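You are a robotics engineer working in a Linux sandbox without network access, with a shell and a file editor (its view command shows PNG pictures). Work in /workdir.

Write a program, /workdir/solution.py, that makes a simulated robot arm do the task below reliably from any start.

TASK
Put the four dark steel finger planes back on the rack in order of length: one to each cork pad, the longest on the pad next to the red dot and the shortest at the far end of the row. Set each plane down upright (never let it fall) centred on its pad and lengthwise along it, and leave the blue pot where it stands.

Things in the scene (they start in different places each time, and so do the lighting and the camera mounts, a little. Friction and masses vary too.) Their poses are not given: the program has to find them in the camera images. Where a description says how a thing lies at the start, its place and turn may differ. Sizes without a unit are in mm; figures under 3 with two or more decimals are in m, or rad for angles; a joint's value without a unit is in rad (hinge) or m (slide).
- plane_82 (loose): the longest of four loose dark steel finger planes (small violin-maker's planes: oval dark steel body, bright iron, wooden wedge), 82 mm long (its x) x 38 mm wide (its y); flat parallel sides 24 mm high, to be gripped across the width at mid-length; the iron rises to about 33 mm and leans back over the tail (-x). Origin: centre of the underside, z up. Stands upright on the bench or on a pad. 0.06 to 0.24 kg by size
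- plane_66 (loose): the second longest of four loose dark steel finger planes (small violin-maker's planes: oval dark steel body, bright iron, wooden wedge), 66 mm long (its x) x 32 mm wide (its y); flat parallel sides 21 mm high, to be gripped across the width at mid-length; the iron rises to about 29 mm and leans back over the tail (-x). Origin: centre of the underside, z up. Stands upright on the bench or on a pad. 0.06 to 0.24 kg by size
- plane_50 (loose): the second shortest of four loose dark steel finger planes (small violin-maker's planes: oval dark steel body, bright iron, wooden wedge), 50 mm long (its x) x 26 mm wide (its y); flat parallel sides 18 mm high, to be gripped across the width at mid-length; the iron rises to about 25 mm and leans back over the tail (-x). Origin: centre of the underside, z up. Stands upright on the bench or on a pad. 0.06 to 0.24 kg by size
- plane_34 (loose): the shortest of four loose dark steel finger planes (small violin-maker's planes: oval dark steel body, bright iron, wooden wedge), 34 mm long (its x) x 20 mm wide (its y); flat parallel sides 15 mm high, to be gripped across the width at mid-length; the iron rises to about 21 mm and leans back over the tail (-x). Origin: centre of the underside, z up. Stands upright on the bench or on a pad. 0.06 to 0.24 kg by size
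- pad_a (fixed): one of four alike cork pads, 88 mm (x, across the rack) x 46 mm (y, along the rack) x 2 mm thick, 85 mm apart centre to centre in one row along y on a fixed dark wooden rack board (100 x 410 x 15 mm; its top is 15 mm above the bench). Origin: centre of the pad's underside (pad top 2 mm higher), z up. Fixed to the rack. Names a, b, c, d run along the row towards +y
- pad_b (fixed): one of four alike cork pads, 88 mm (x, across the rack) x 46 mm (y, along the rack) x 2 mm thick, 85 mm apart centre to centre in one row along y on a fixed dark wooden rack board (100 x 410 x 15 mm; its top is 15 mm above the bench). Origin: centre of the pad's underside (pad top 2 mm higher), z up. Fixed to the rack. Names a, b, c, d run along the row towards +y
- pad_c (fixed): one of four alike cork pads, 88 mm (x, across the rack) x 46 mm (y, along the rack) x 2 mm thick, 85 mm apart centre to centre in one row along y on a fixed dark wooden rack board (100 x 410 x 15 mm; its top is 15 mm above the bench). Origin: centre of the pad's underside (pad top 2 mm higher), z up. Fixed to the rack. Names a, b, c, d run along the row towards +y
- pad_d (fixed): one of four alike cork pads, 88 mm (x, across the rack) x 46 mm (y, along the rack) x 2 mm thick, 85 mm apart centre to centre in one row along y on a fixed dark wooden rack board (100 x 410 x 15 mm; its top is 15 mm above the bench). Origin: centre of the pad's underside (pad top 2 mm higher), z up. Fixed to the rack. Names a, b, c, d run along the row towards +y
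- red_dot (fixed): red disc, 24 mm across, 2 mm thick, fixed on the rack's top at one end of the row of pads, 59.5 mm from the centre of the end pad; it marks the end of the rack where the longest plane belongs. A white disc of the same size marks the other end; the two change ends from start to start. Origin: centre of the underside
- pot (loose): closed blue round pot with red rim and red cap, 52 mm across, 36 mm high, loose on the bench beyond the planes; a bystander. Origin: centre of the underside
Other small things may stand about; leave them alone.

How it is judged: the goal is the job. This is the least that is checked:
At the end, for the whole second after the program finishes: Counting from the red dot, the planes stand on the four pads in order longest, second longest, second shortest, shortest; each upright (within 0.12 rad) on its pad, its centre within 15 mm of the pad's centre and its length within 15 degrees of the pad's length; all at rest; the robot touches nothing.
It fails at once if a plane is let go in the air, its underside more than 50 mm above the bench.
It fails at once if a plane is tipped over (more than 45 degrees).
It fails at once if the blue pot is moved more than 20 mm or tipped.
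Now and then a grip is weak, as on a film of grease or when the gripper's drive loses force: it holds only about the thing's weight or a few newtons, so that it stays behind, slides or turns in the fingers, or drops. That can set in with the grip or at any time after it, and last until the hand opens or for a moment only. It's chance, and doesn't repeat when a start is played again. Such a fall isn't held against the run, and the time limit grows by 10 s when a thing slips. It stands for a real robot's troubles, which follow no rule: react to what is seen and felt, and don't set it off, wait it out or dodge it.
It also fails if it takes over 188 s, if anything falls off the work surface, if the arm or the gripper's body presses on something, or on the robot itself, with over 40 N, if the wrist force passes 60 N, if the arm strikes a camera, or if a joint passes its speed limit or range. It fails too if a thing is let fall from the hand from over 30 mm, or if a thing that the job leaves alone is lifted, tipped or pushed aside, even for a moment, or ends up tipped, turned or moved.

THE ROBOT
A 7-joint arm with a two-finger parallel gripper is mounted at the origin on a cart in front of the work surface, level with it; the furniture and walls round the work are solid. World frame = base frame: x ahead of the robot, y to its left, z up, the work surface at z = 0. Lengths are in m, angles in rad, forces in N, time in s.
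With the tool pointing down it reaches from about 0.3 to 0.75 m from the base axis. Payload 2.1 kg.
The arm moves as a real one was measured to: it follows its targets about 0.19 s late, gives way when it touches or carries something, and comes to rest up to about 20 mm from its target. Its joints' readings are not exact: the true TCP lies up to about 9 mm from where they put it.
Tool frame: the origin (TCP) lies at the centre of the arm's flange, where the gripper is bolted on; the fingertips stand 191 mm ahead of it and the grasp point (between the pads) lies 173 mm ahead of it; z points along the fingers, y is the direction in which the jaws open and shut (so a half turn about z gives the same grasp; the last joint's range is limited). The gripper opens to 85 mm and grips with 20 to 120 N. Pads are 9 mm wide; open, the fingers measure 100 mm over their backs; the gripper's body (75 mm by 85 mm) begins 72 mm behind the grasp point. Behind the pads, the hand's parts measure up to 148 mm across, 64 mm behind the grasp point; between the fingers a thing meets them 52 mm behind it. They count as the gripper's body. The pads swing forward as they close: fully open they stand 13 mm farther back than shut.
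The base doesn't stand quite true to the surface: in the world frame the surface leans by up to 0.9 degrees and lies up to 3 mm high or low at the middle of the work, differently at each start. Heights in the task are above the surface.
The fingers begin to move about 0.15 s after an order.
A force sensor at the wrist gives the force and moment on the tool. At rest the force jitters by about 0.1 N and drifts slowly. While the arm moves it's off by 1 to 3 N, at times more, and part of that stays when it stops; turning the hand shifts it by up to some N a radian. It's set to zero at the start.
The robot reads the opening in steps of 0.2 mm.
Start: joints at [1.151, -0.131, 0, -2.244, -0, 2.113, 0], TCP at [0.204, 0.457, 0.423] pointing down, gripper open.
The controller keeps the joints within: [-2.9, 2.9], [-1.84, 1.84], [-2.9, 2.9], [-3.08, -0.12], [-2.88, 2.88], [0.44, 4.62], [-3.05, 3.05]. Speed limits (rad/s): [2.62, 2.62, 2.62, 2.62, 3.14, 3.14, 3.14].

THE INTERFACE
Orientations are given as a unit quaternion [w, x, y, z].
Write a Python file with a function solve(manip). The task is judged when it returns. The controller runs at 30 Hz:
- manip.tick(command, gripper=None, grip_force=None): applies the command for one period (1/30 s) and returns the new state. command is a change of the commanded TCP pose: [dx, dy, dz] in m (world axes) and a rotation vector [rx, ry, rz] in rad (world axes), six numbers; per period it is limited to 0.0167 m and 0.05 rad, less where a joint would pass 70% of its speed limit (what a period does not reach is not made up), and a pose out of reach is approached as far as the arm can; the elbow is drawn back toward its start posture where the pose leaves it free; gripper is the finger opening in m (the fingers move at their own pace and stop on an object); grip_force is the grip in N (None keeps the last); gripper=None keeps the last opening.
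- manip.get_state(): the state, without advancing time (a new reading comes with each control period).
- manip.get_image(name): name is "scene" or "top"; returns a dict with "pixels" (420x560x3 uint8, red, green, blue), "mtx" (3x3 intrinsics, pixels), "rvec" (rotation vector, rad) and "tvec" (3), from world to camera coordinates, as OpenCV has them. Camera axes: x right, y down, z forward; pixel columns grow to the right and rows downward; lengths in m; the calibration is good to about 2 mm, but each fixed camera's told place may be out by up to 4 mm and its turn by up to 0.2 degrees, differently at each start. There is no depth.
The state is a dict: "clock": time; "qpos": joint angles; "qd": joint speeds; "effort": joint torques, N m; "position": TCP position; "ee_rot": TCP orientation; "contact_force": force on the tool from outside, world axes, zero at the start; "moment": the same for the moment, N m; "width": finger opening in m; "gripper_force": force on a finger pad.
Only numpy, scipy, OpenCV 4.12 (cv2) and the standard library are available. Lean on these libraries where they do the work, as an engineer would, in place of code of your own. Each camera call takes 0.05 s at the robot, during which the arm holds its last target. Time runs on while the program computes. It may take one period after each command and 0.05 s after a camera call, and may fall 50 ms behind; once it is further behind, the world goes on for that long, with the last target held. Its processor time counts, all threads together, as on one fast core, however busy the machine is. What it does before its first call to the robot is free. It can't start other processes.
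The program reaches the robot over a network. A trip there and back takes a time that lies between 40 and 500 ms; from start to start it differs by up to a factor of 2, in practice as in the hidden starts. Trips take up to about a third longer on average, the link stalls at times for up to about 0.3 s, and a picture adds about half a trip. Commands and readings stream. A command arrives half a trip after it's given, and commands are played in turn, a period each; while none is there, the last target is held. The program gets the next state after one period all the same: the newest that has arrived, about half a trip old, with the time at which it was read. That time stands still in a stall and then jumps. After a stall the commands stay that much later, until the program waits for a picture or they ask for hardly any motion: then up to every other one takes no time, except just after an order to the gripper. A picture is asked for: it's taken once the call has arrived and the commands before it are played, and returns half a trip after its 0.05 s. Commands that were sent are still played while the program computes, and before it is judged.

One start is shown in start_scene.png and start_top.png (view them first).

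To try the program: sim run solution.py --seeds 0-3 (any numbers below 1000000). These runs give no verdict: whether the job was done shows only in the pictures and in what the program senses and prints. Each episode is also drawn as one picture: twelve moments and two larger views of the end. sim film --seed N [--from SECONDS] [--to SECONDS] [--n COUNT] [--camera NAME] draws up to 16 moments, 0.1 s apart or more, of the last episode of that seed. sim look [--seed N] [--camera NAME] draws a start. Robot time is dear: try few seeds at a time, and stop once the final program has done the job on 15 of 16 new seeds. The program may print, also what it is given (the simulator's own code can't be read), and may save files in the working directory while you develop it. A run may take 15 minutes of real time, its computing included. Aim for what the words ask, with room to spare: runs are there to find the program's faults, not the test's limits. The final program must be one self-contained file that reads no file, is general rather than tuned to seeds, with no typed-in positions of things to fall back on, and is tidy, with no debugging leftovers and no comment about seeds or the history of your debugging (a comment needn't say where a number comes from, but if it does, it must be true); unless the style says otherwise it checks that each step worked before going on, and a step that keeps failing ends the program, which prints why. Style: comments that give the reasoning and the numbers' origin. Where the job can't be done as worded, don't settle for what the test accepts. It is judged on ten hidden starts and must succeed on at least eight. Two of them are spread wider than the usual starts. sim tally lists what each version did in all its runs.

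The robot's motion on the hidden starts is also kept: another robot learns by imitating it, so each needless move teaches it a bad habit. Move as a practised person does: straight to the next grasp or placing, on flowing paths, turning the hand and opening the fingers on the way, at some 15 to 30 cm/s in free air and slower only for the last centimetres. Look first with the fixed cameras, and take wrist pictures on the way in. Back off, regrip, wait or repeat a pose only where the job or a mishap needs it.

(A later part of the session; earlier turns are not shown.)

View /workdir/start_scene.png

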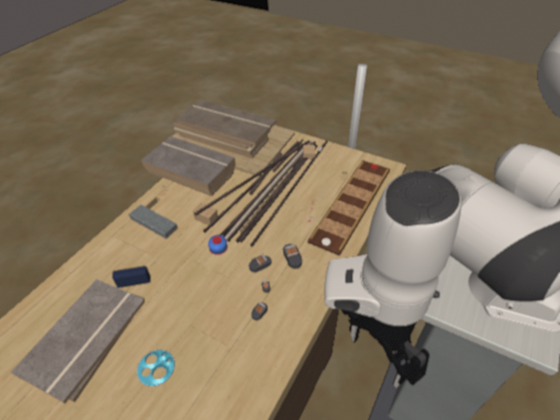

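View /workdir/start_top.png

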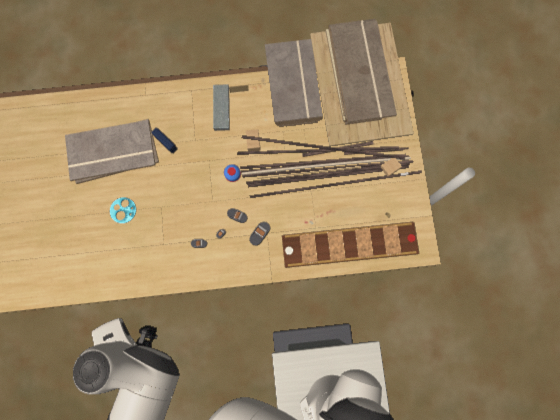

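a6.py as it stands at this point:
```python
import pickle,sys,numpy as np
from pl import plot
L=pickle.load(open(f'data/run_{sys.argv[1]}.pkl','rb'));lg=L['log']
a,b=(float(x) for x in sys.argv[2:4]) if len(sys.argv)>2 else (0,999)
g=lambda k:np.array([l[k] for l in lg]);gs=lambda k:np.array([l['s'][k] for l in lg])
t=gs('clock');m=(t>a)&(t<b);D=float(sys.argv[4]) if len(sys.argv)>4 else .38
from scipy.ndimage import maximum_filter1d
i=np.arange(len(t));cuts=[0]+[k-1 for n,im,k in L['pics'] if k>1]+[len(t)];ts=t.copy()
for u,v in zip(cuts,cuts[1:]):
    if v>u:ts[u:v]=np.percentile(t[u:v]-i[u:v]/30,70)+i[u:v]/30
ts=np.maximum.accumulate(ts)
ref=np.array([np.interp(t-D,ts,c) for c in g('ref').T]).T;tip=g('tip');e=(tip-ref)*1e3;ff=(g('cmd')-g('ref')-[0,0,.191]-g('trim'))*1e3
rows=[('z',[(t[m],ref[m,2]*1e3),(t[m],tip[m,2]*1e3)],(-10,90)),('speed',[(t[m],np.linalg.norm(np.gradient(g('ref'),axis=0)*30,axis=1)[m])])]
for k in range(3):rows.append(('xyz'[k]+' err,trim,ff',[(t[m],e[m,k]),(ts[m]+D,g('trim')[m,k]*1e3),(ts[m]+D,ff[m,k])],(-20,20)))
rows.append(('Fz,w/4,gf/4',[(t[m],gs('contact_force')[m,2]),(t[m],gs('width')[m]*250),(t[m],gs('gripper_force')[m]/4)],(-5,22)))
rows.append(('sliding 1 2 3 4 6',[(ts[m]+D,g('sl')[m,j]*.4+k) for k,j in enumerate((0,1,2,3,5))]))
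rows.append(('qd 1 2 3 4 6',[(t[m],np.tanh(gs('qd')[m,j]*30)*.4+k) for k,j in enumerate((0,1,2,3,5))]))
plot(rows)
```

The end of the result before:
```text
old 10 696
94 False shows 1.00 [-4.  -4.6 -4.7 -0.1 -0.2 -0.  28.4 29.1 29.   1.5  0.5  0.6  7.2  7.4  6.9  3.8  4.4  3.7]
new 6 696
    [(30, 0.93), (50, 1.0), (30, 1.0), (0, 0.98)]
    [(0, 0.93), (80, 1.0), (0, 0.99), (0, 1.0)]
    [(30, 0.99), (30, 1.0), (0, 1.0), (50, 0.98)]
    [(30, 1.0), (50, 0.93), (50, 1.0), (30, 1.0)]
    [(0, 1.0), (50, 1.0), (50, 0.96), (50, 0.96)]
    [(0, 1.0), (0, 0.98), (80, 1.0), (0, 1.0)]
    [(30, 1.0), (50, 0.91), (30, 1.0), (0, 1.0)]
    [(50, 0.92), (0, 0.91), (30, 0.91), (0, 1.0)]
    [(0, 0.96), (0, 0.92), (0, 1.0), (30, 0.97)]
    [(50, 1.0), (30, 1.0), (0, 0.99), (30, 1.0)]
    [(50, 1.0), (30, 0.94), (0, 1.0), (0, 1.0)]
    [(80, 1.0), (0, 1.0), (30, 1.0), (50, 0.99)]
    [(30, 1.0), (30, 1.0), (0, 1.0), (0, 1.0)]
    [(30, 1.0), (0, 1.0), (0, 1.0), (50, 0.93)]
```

```bash
cd /workdir; awk 'length>100{print FNR": "$0}' solution.py; sim run dev.py --seeds 2007 | grep -vE 'lower False|obs.*True' | cut -c1-150; python3 a6.py cd4ae0 0 15 .36
```

View /workdir/m.png

```text
880:         if not self.held and self.scene.fingertip_shows(seen, arm.frame, opening, standing, 2) < 0.6:
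seed 2007: ran (34.43 s, 0.36 s of it while the program computed)
  peaks (forces smoothed over 0.04 s; joint_speed as a share of its limit): {'wrist_N': 14.52, 'joint_speed': 0.39}
  printed:
      0.7 init cpu 0.54 delay 9 room [14. 14. 14. 11.]
      2.7   hand shift [-5.5  4.1] sd [0.4 0.5] misfit 0.088 cpu 0.044 v [-0.3  4.7  2. ]
      4.6 lower True track [ 1.1 -0.5  0. ] trim [-0.4  0.2  0. ] w 66.0 F 9.8  
      5.7   hand shift [ 3.8 -1.9] sd [0.4 0.8] misfit 0.083 cpu 0.044 v [-2.8 -5.3 -0.6]
      5.9 pick None track [ 0.7 -0.3 -2. ] trim [-1.1 -0.9  1.2] w 36.7 F 28.9 [-2.3  0.  -2.1] plane_82
      8.6   hand shift [-1.4  2.3] sd [0.4 0.8] misfit 0.029 cpu 0.036 v [6.1 6.8 0.3]
      9.8 lower True track [ 1.4 -0.9  0. ] trim [-0.9  0.4  0. ] w 35.8 F 6.2  
     10.2   hand shift [-1.5  4.2] sd [0.4 1. ] misfit 0.025 cpu 0.044 v [-6.7  1.  -9.4]
     10.3 release True track [ 0.5 -0.8 -1. ] trim [-0.9  0.4  0. ] w 53.0 F -0.4 [-0.2  0.  -2.1] 
     13.6   hand shift [-2.7 -1.4] sd [0.2 0.4] misfit 0.060 cpu 0.048 v [-0.2  0.4 -0. ]
     13.7 pick None track [ 1.   0.7 -0.9] trim [-0.1 -0.3  0. ] w 29.7 F 13.1 [-0.2 -0.  -3.5] plane_66
     16.6 lower True track [ 1.3 -1.6  0. ] trim [-0.3  1.5  0. ] w 29.4 F 1.7  
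     17.1   hand shift [-1.1 -0.2] sd [0.9 0.8] misfit 0.058 cpu 0.064 v [0.5 1.  0.5]
     17.2 release True track [ 1.9 -0.5 -1. ] trim [-0.6  1.4  0. ] w 46.7 F -0.1 [ 0.8 -0.  -3.5] 
     20.7   hand shift [-2.5  1.8] sd [0.2 0.3] misfit 0.035 cpu 0.020 v [ 0.6 -0.   0. ]
     20.9 pick None track [ 1.   0.6 -0.6] trim [-0.  0.  0.] w 23.4 F 0.9 [ 1.3 -0.  -3.1] plane_50
     23.6 lower True track [ 1.9 -1.2  0. ] trim [-1.3  1.   0. ] w 23.4 F 2.8  
     24.1   hand shift [-1.4  0.2] sd [0.5 0.6] misfit 0.050 cpu 0.072 v [-7.3 -0.4 -7.4]
     24.2 release True track [ 1.2 -1.2 -1. ] trim [-1.4  1.2  0. ] w 40.6 F 0.2 [ 2.8 -0.  -3.1] 
     27.4   hand shift [-1.   0.1] sd [0.2 0.3] misfit 0.074 cpu 0.040 v [ 0.7 -0.5 -0.4]
     27.6 pick None track [ 1.4  0.5 -0.9] trim [ 0.2 -0.5  0.8] w 17.1 F 0.2 [-1.   0.  -3.1] plane_34
     30.0 lower True track [ 1.3 -1.1  0. ] trim [-0.6  0.8  0. ] w 17.1 F 3.7  
     30.4   hand shift [-1.   0.5] sd [0.4 0.5] misfit 0.030 cpu 0.032 v [-2.1  3.7 -6.2]
     30.5 release True track [ 1.8 -0.5 -0.6] trim [-1.   0.8  0. ] w 32.9 F -0.0 [ 0.2  0.  -3.1] 
     32.8 survey [array([0.1, 3.4, 0.8]), array([1.5, 0.6, 0.5]), array([1.5, 0.4, 1.5]), array([2.2, 0.4, 3.1])]
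    plane_82 is on its pad, off by 3.4 mm and 0.8 degrees
    plane_66 is on its pad, off by 1.6 mm and 0.5 degrees
    plane_50 is on its pad, off by 1.5 mm and 1.5 degrees
    plane_34 is on its pad, off by 2.3 mm and 3.1 degrees
    log cd4ae0
seed 2007 drawn, picture: /workdir/pics/film_36_2007.png
1 run
```

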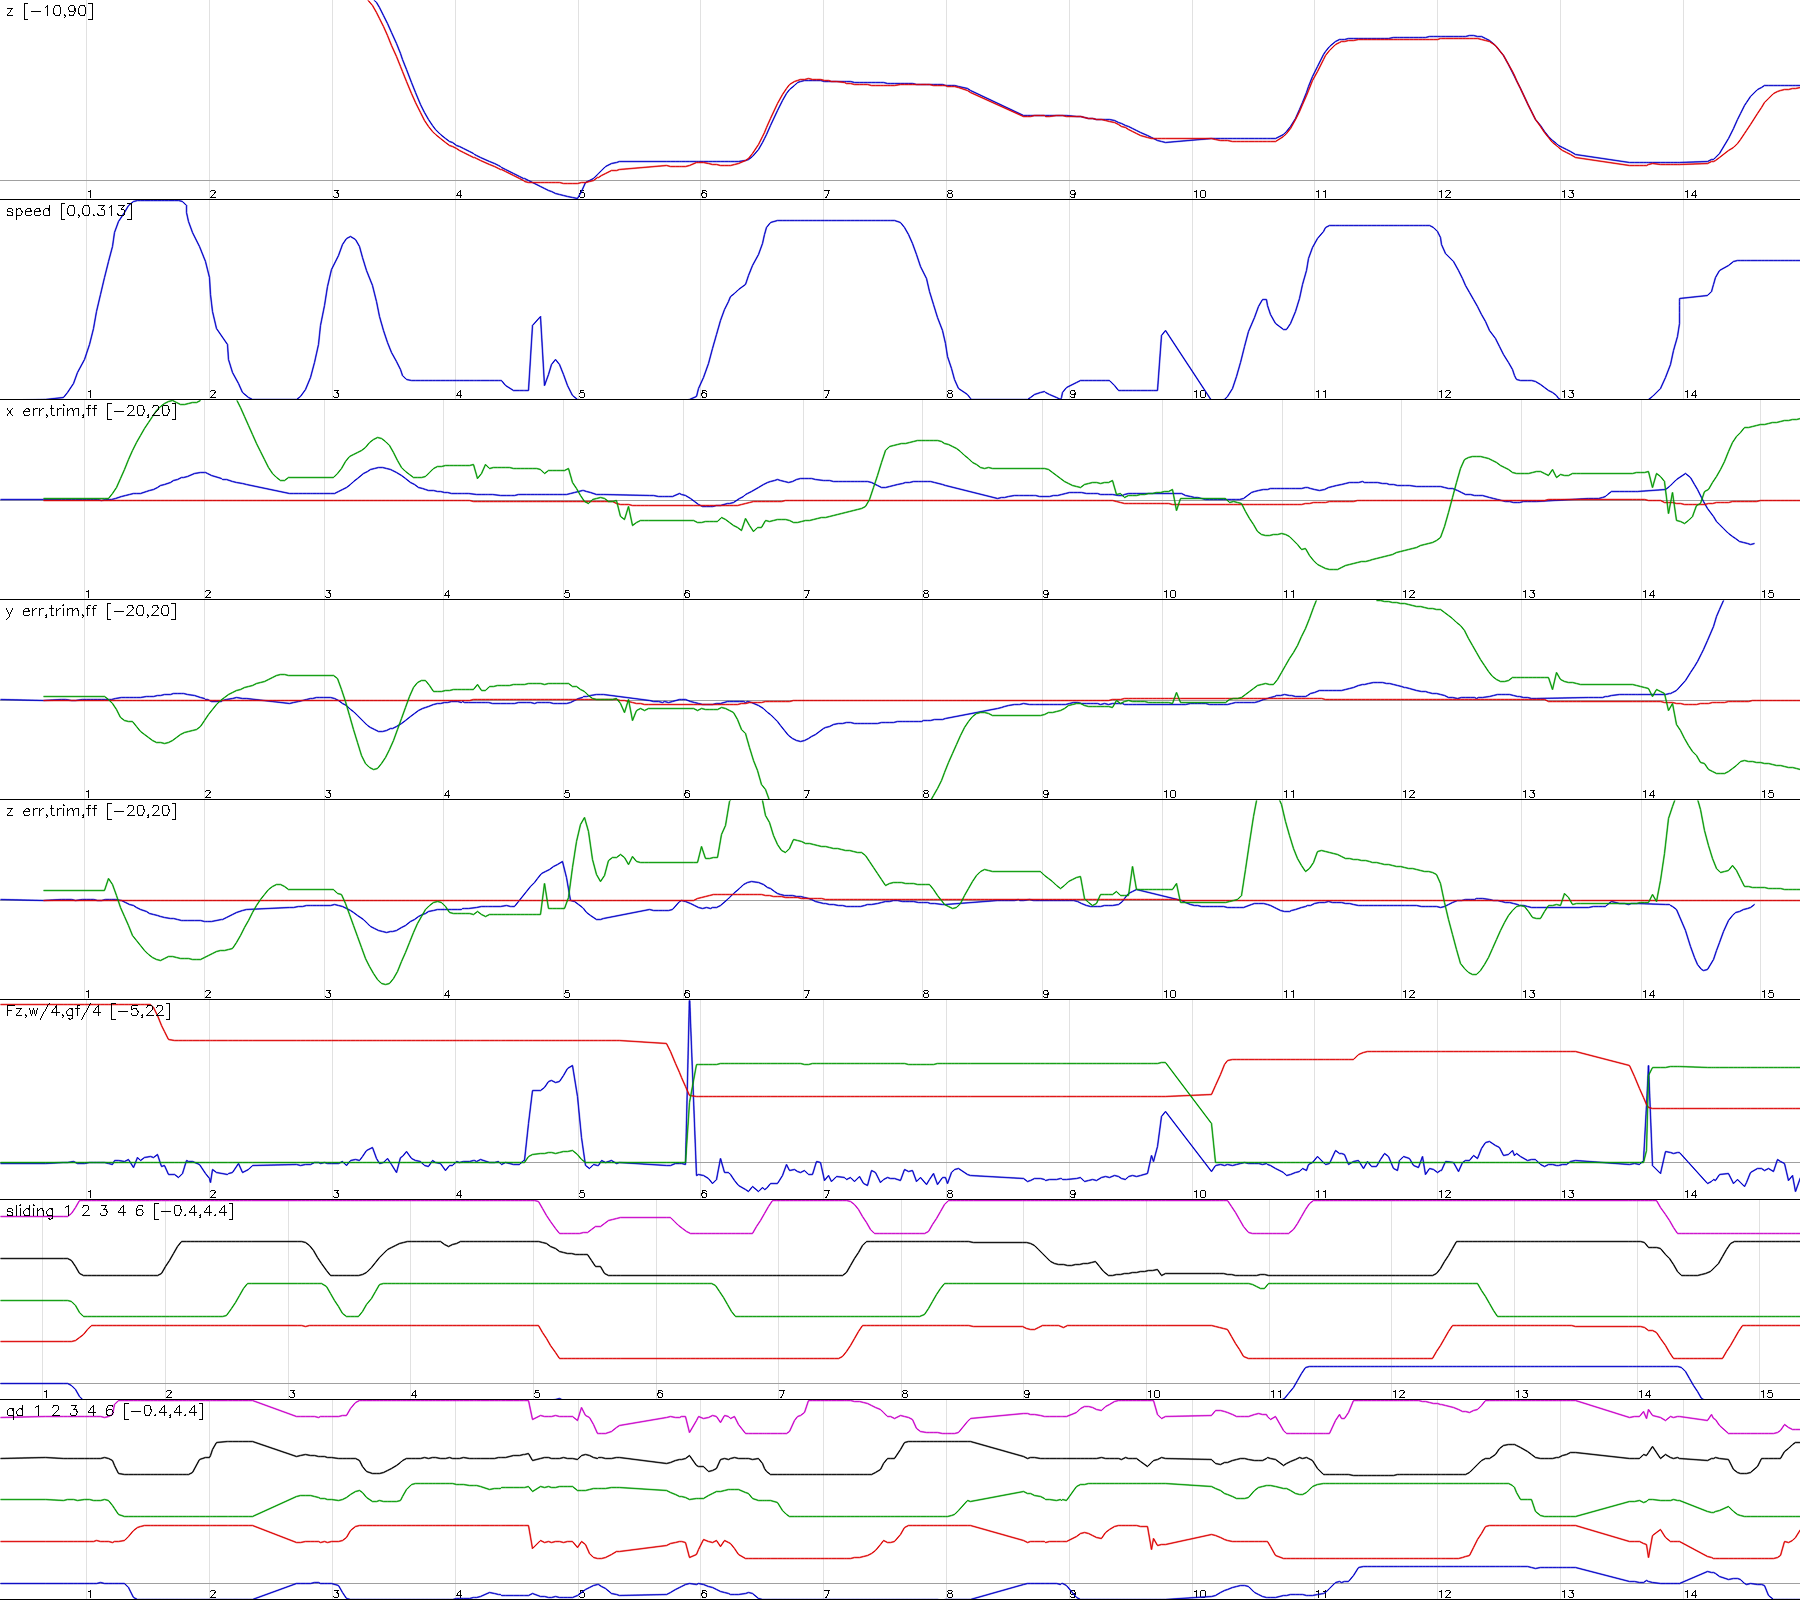

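```bash
cd /workdir; python3 - <<'E'
s=open('solution.py').read()
a="""        if not self.held and self.scene.fingertip_shows(seen, arm.frame, opening, standing, 2) < 0.6:
"""
assert a in s
s=s.replace(a,"""        shows = self.scene.fingertip_shows(seen, arm.frame, opening, standing, 2)
        if not self.held and shows < 0.6:
""")
open('solution.py','w').write(s)
E
sim run solution.py --seeds 3000-3007 | grep -v drawn
```

```text
seed 3000: ran (38.31 s, 0.32 s of it while the program computed)
  peaks (forces smoothed over 0.04 s; joint_speed as a share of its limit): {'wrist_N': 15.42, 'joint_speed': 0.4}
  printed:
    plane_82 is on its pad, off by 2.2 mm and 0.1 degrees
    plane_66 is on its pad, off by 1.7 mm and 0.4 degrees
    plane_50 is on its pad, off by 1.9 mm and 1.0 degrees
    plane_34 is on its pad, off by 1.7 mm and 2.3 degrees
seed 3001: ran (37.92 s, 0.29 s of it while the program computed)
  peaks (forces smoothed over 0.04 s; joint_speed as a share of its limit): {'wrist_N': 17.57, 'joint_speed': 0.45}
  printed:
    plane_82 is on its pad, off by 2.1 mm and 0.5 degrees
    plane_66 is on its pad, off by 1.8 mm and 1.6 degrees
    plane_50 is on its pad, off by 3.2 mm and 0.4 degrees
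    plane_34 is on its pad, off by 1.0 mm and 0.6 degrees
seed 3002: ran (35.48 s, 0.27 s of it while the program computed)
  peaks (forces smoothed over 0.04 s; joint_speed as a share of its limit): {'wrist_N': 15.21, 'joint_speed': 0.45}
  printed:
    plane_82 is on its pad, off by 0.9 mm and 0.7 degrees
    plane_66 is on its pad, off by 0.4 mm and 0.1 degrees
    plane_50 is on its pad, off by 2.9 mm and 0.6 degrees
    plane_34 is on its pad, off by 2.9 mm and 1.4 degrees
seed 3003: ran (34.56 s, 0.39 s of it while the program computed)
  peaks (forces smoothed over 0.04 s; joint_speed as a share of its limit): {'wrist_N': 11.21, 'joint_speed': 0.24}
  printed:
    plane_82 is on its pad, off by 1.8 mm and 0.4 degrees
    plane_66 is on its pad, off by 2.8 mm and 0.5 degrees
    plane_50 is on its pad, off by 2.8 mm and 0.3 degrees
    plane_34 is on its pad, off by 1.7 mm and 2.5 degrees
seed 3004: ran (39.22 s, 0.26 s of it while the program computed)
  peaks (forces smoothed over 0.04 s; joint_speed as a share of its limit): {'wrist_N': 13.23, 'joint_speed': 0.52}
  printed:
    plane_34: it is no longer in the fingers
    plane_34: it is no longer in the fingers
    plane_82 is on its pad, off by 1.8 mm and 0.3 degrees
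    plane_66 is on its pad, off by 0.9 mm and 0.0 degrees
    plane_50 is on its pad, off by 3.3 mm and 1.0 degrees
    plane_34 is on its pad, off by 2.4 mm and 2.7 degrees
seed 3005: ran (37.63 s, 0.2 s of it while the program computed)
  peaks (forces smoothed over 0.04 s; joint_speed as a share of its limit): {'wrist_N': 13.88, 'joint_speed': 0.39}
  printed:
    plane_82 is on its pad, off by 2.8 mm and 0.1 degrees
    plane_66 is on its pad, off by 2.2 mm and 0.6 degrees
    plane_50 is on its pad, off by 3.3 mm and 0.9 degrees
    plane_34 is on its pad, off by 3.5 mm and 0.6 degrees
seed 3006: ran (35.48 s, 0.23 s of it while the program computed)
  peaks (forces smoothed over 0.04 s; joint_speed as a share of its limit): {'wrist_N': 15.45, 'joint_speed': 0.4}
  printed:
    plane_82 is on its pad, off by 4.8 mm and 0.6 degrees
    plane_66 is on its pad, off by 3.9 mm and 0.2 degrees
    plane_50 is on its pad, off by 2.2 mm and 0.5 degrees
    plane_34 is on its pad, off by 0.8 mm and 1.6 degrees
seed 3007: ran (35.34 s, 0.27 s of it while the program computed)
  peaks (forces smoothed over 0.04 s; joint_speed as a share of its limit): {'wrist_N': 10.62, 'joint_speed': 0.31}
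  printed:
    plane_82 is on its pad, off by 1.7 mm and 0.3 degrees
    plane_66 is on its pad, off by 1.6 mm and 0.1 degrees
    plane_50 is on its pad, off by 2.1 mm and 1.2 degrees
    plane_34 is on its pad, off by 3.6 mm and 1.2 degrees
8 run
```

```bash
cd /workdir; cp pics/film_*_3004.png m1.png; sim run dev.py --seeds 3004 | grep -E 'seed|pick|plane_|survey' | cut -c1-150; sim run solution.py --seeds 3008-3015 | grep -v drawn
```

View /workdir/m1.png

```text
seed 3004: ran (32.86 s, 0.34 s of it while the program computed)
      6.3 pick None track [ 0.6  0.1 -0.1] trim [-0.7 -0.6  2. ] w 18.6 F 11.7 [-1.1  0.  -3.9] plane_34
     13.0 pick None track [ 0.7  0.1 -1.4] trim [ 0.2 -0.5  0.2] w 24.6 F 17.6 [-0.   0.  -2.9] plane_50
     20.0 pick None track [-0.1  0.5 -0.8] trim [-0.   0.   0.5] w 29.4 F 0.6 [ 0.3  0.  -3.4] plane_66
     26.6 pick None track [ 0.6 -0.5 -1.2] trim [-0.  0.  0.] w 36.7 F 24.6 [-0.9 -0.  -2.9] plane_82
     31.3 survey [array([1.2, 0.8, 0.1]), array([0.2, 0.3, 0.6]), array([3.3, 0.5, 1.7]), array([1.7, 1. , 3.4])]
    plane_82 is on its pad, off by 1.5 mm and 0.1 degrees
    plane_66 is on its pad, off by 0.4 mm and 0.6 degrees
    plane_50 is on its pad, off by 3.4 mm and 1.7 degrees
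    plane_34 is on its pad, off by 2.0 mm and 3.4 degrees
seed 3004 drawn, picture: /workdir/pics/film_45_3004.png
seed 3008: ran (36.56 s, 0.3 s of it while the program computed)
  peaks (forces smoothed over 0.04 s; joint_speed as a share of its limit): {'wrist_N': 15.63, 'joint_speed': 0.38}
  printed:
    plane_82 is on its pad, off by 2.8 mm and 1.2 degrees
    plane_66 is on its pad, off by 2.1 mm and 0.8 degrees
    plane_50 is on its pad, off by 2.7 mm and 0.7 degrees
    plane_34 is on its pad, off by 4.7 mm and 3.1 degrees
seed 3009: ran (35.82 s, 0.27 s of it while the program computed)
  peaks (forces smoothed over 0.04 s; joint_speed as a share of its limit): {'wrist_N': 12.42, 'joint_speed': 0.28}
  printed:
    plane_82 is on its pad, off by 1.7 mm and 0.5 degrees
    plane_66 is on its pad, off by 2.4 mm and 0.3 degrees
    plane_50 is on its pad, off by 2.2 mm and 0.5 degrees
    plane_34 is on its pad, off by 3.0 mm and 0.7 degrees
seed 3010: ran (36.89 s, 0.3 s of it while the program computed)
  peaks (forces smoothed over 0.04 s; joint_speed as a share of its limit): {'wrist_N': 12.38, 'joint_speed': 0.38}
  printed:
    plane_82 is on its pad, off by 2.6 mm and 0.6 degrees
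    plane_66 is on its pad, off by 1.8 mm and 0.7 degrees
    plane_50 is on its pad, off by 2.3 mm and 1.0 degrees
    plane_34 is on its pad, off by 2.6 mm and 1.6 degrees
seed 3011: ran (37.66 s, 0.27 s of it while the program computed)
  peaks (forces smoothed over 0.04 s; joint_speed as a share of its limit): {'wrist_N': 15.27, 'joint_speed': 0.47}
  printed:
    plane_82 is on its pad, off by 4.7 mm and 0.4 degrees
    plane_66 is on its pad, off by 1.9 mm and 0.0 degrees
    plane_50 is on its pad, off by 3.6 mm and 0.1 degrees
    plane_34 is on its pad, off by 3.5 mm and 1.4 degrees
seed 3012: ran (31.66 s, 0.23 s of it while the program computed)
  peaks (forces smoothed over 0.04 s; joint_speed as a share of its limit): {'wrist_N': 13.02, 'joint_speed': 0.51}
  printed:
    plane_82 is on its pad, off by 1.0 mm and 0.7 degrees
    plane_66 is on its pad, off by 1.2 mm and 0.1 degrees
    plane_50 is on its pad, off by 2.1 mm and 0.3 degrees
    plane_34 is on its pad, off by 1.9 mm and 0.1 degrees
seed 3013: ran (36.83 s, 0.33 s of it while the program computed)
  peaks (forces smoothed over 0.04 s; joint_speed as a share of its limit): {'wrist_N': 12.41, 'joint_speed': 0.51}
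  printed:
    plane_82 is on its pad, off by 2.3 mm and 0.0 degrees
    plane_66 is on its pad, off by 2.3 mm and 0.3 degrees
    plane_50 is on its pad, off by 1.3 mm and 1.3 degrees
    plane_34 is on its pad, off by 1.2 mm and 0.0 degrees
seed 3014: ran (37.69 s, 0.3 s of it while the program computed)
  peaks (forces smoothed over 0.04 s; joint_speed as a share of its limit): {'wrist_N': 14.2, 'joint_speed': 0.46}
  printed:
    plane_82 is on its pad, off by 2.6 mm and 0.6 degrees
    plane_66 is on its pad, off by 3.2 mm and 0.1 degrees
    plane_50 is on its pad, off by 1.6 mm and 1.3 degrees
    plane_34 is on its pad, off by 2.4 mm and 0.4 degrees
seed 3015: ran (38.62 s, 0.3 s of it while the program computed)
  peaks (forces smoothed over 0.04 s; joint_speed as a share of its limit): {'wrist_N': 11.21, 'joint_speed': 0.32}
  printed:
    plane_66: it is no longer in the fingers
    plane_82 is on its pad, off by 2.1 mm and 0.4 degrees
    plane_66 is on its pad, off by 3.2 mm and 0.9 degrees
    plane_50 is on its pad, off by 2.0 mm and 0.4 degrees
    plane_34 is on its pad, off by 3.5 mm and 4.3 degrees
8 run
```

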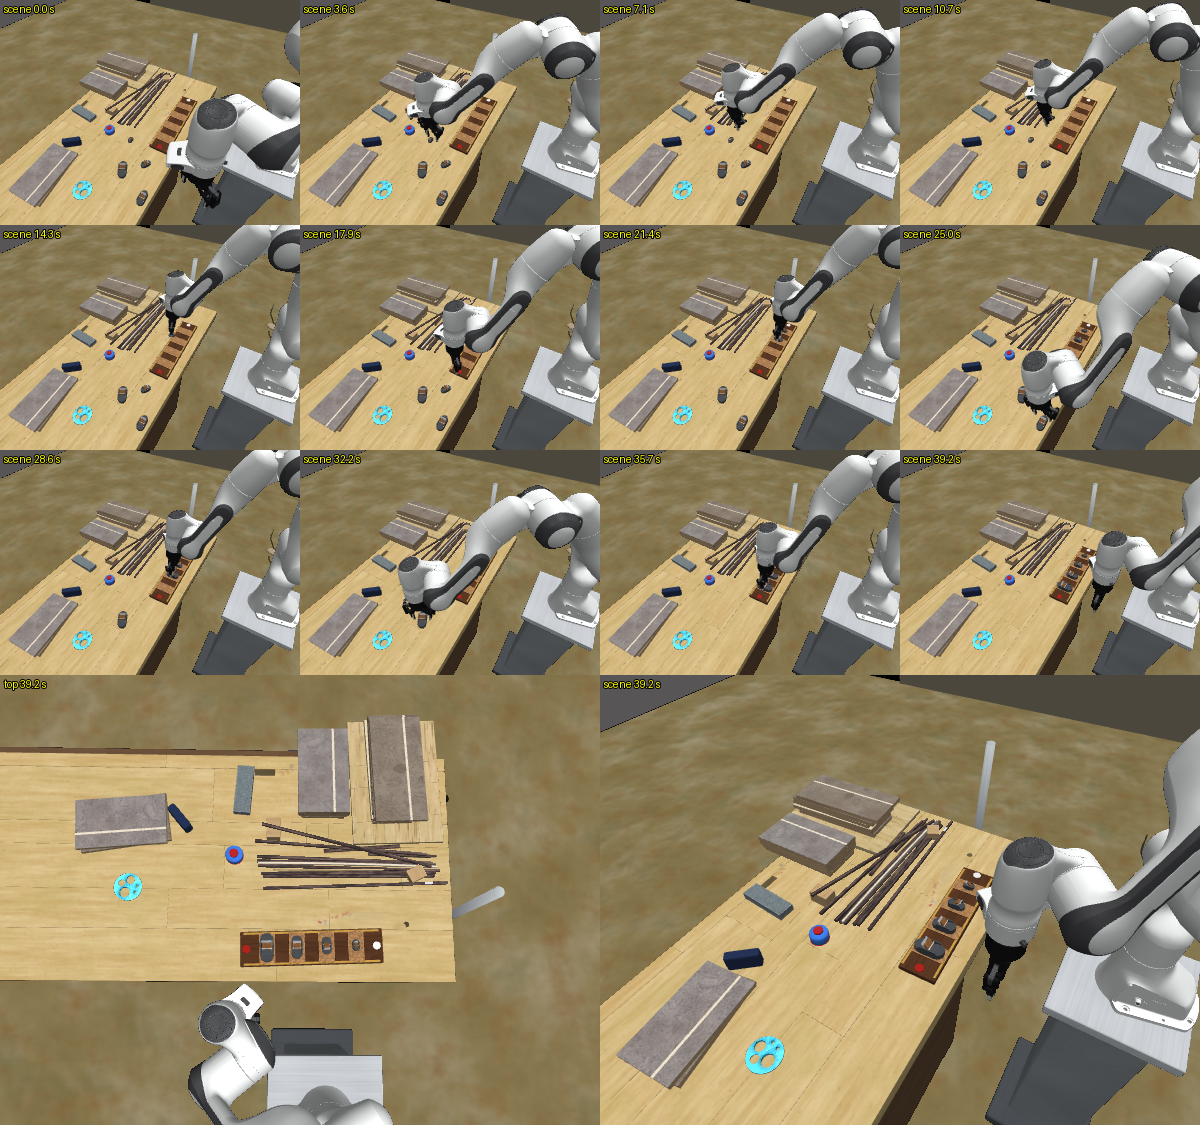

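```bash
cd /workdir && sim tally | tail -60; ls; ls pics | tail -50; python3 -m py_compile solution.py && wc -l solution.py; grep -n -i -E "seed|debug|open\(|imwrite" solution.py
```

```text
version 1, cap.py: 2 runs, on seeds 0-1; peak wrist force 0 N, highest fall 0 mm, largest shift of a thing to be left alone 0 mm
version 2, cap.py: 12 runs, on seeds 2-13; peak wrist force 0 N, highest fall 0 mm, largest shift of a thing to be left alone 0 mm
version 3, exp1.py: 1 runs, on seeds 0; peak wrist force 22 N, highest fall 0 mm, largest shift of a thing to be left alone 0 mm
version 4, dev.py: 12 runs, on seeds 0-5,115,118,129,2007,3004; peak wrist force 22 N, highest fall 0 mm, largest shift of a thing to be left alone 0 mm
version 5, dev2.py: 1 runs, on seeds 6; peak wrist force 11 N, highest fall 10 mm, largest shift of a thing to be left alone 0 mm
version 6, dev3.py: 1 runs, on seeds 7; peak wrist force 15 N, highest fall 0 mm, largest shift of a thing to be left alone 0 mm
version 7, solution.py: 8 runs, on seeds 2000-2007; peak wrist force 17 N, highest fall 0 mm, largest shift of a thing to be left alone 0 mm
version 8, solution.py as it stands: 16 runs, on seeds 3000-3015; peak wrist force 18 N, highest fall 0 mm, largest shift of a thing to be left alone 0 mm
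a1.py
a2.py
a3.py
a4.py
a5.py
a6.py
cap.py
data
dev.py
dev2.py
dev3.py
exp1.py
fake.py
id1.py
kin.py
looks
m.png
m1.png
osim.py
pics
pl.py
solution.py
start_scene.png
start_top.png
t1.py
t10.py
t2.py
t3.py
t4.py
t5.py
t6.py
t7.py
t8.py
t9.py
v.py
v1.py
v2.py
vis.py
film_15_0.png
film_16_0.png
film_17_1.png
film_21_2.png
film_21_3.png
film_21_4.png
film_21_5.png
film_24_115.png
film_24_118.png
film_24_129.png
film_25_6.png
film_26_7.png
film_34_2000.png
film_34_2001.png
film_34_2002.png
film_34_2003.png
film_34_2004.png
film_34_2005.png
film_34_2006.png
film_34_2007.png
film_35_2007.png
film_36_2007.png
film_44_3000.png
film_44_3001.png
film_44_3002.png
film_44_3003.png
film_44_3004.png
film_44_3005.png
film_44_3006.png
film_44_3007.png
film_45_3004.png
film_53_3008.png
film_53_3009.png
film_53_3010.png
film_53_3011.png
film_53_3012.png
film_53_3013.png
film_53_3014.png
film_53_3015.png
part_0_0.png
part_1_129.png
part_2_129.png
part_3_2007.png
part_4_2007.png
1177 solution.py
```

View /workdir/pics/film_53_3015.png

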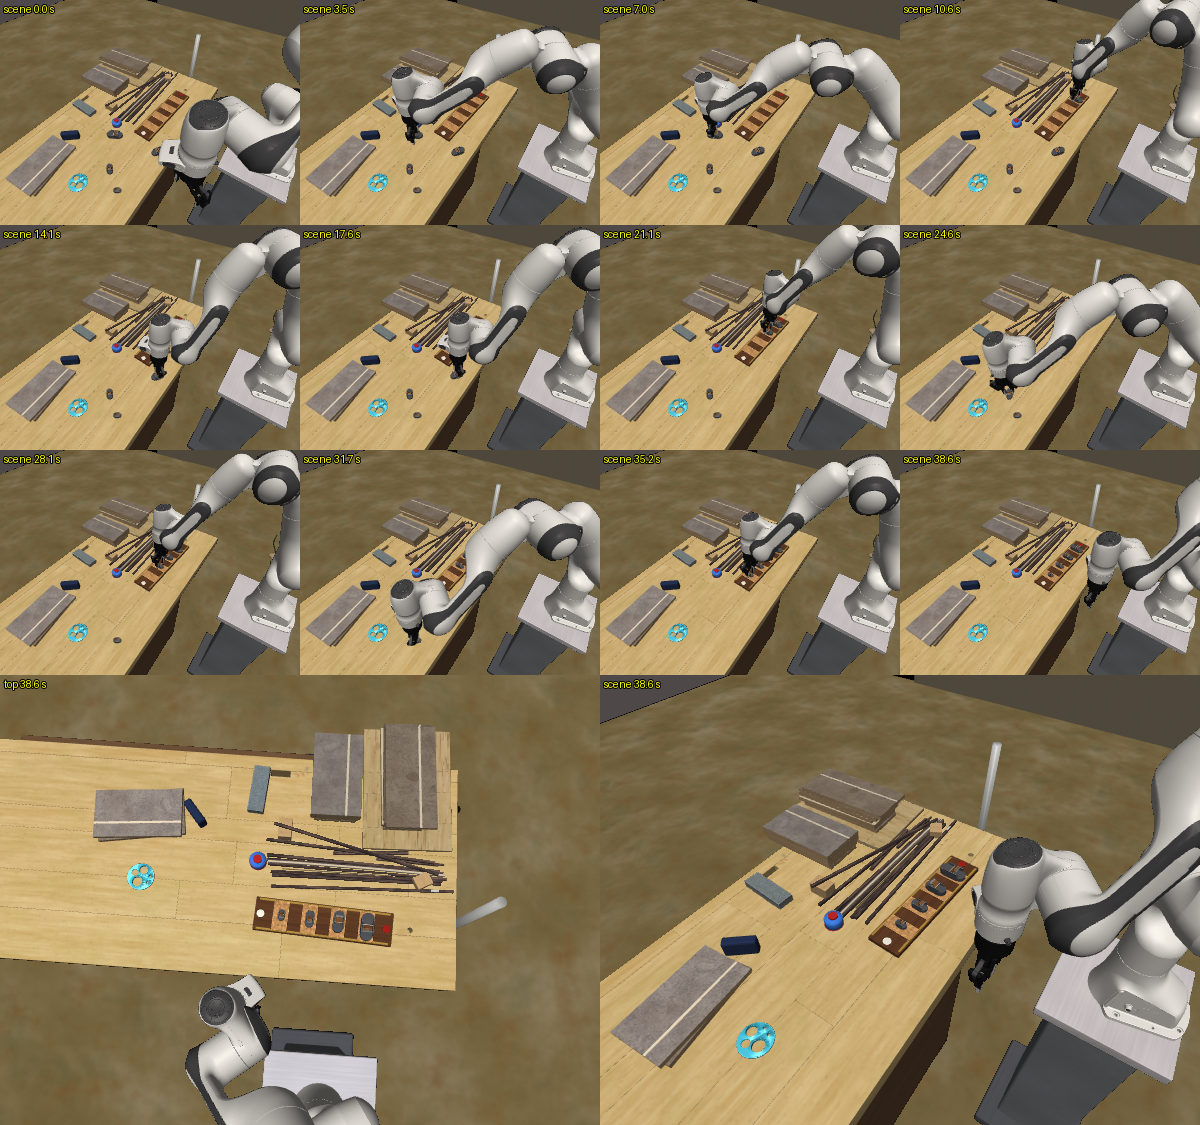

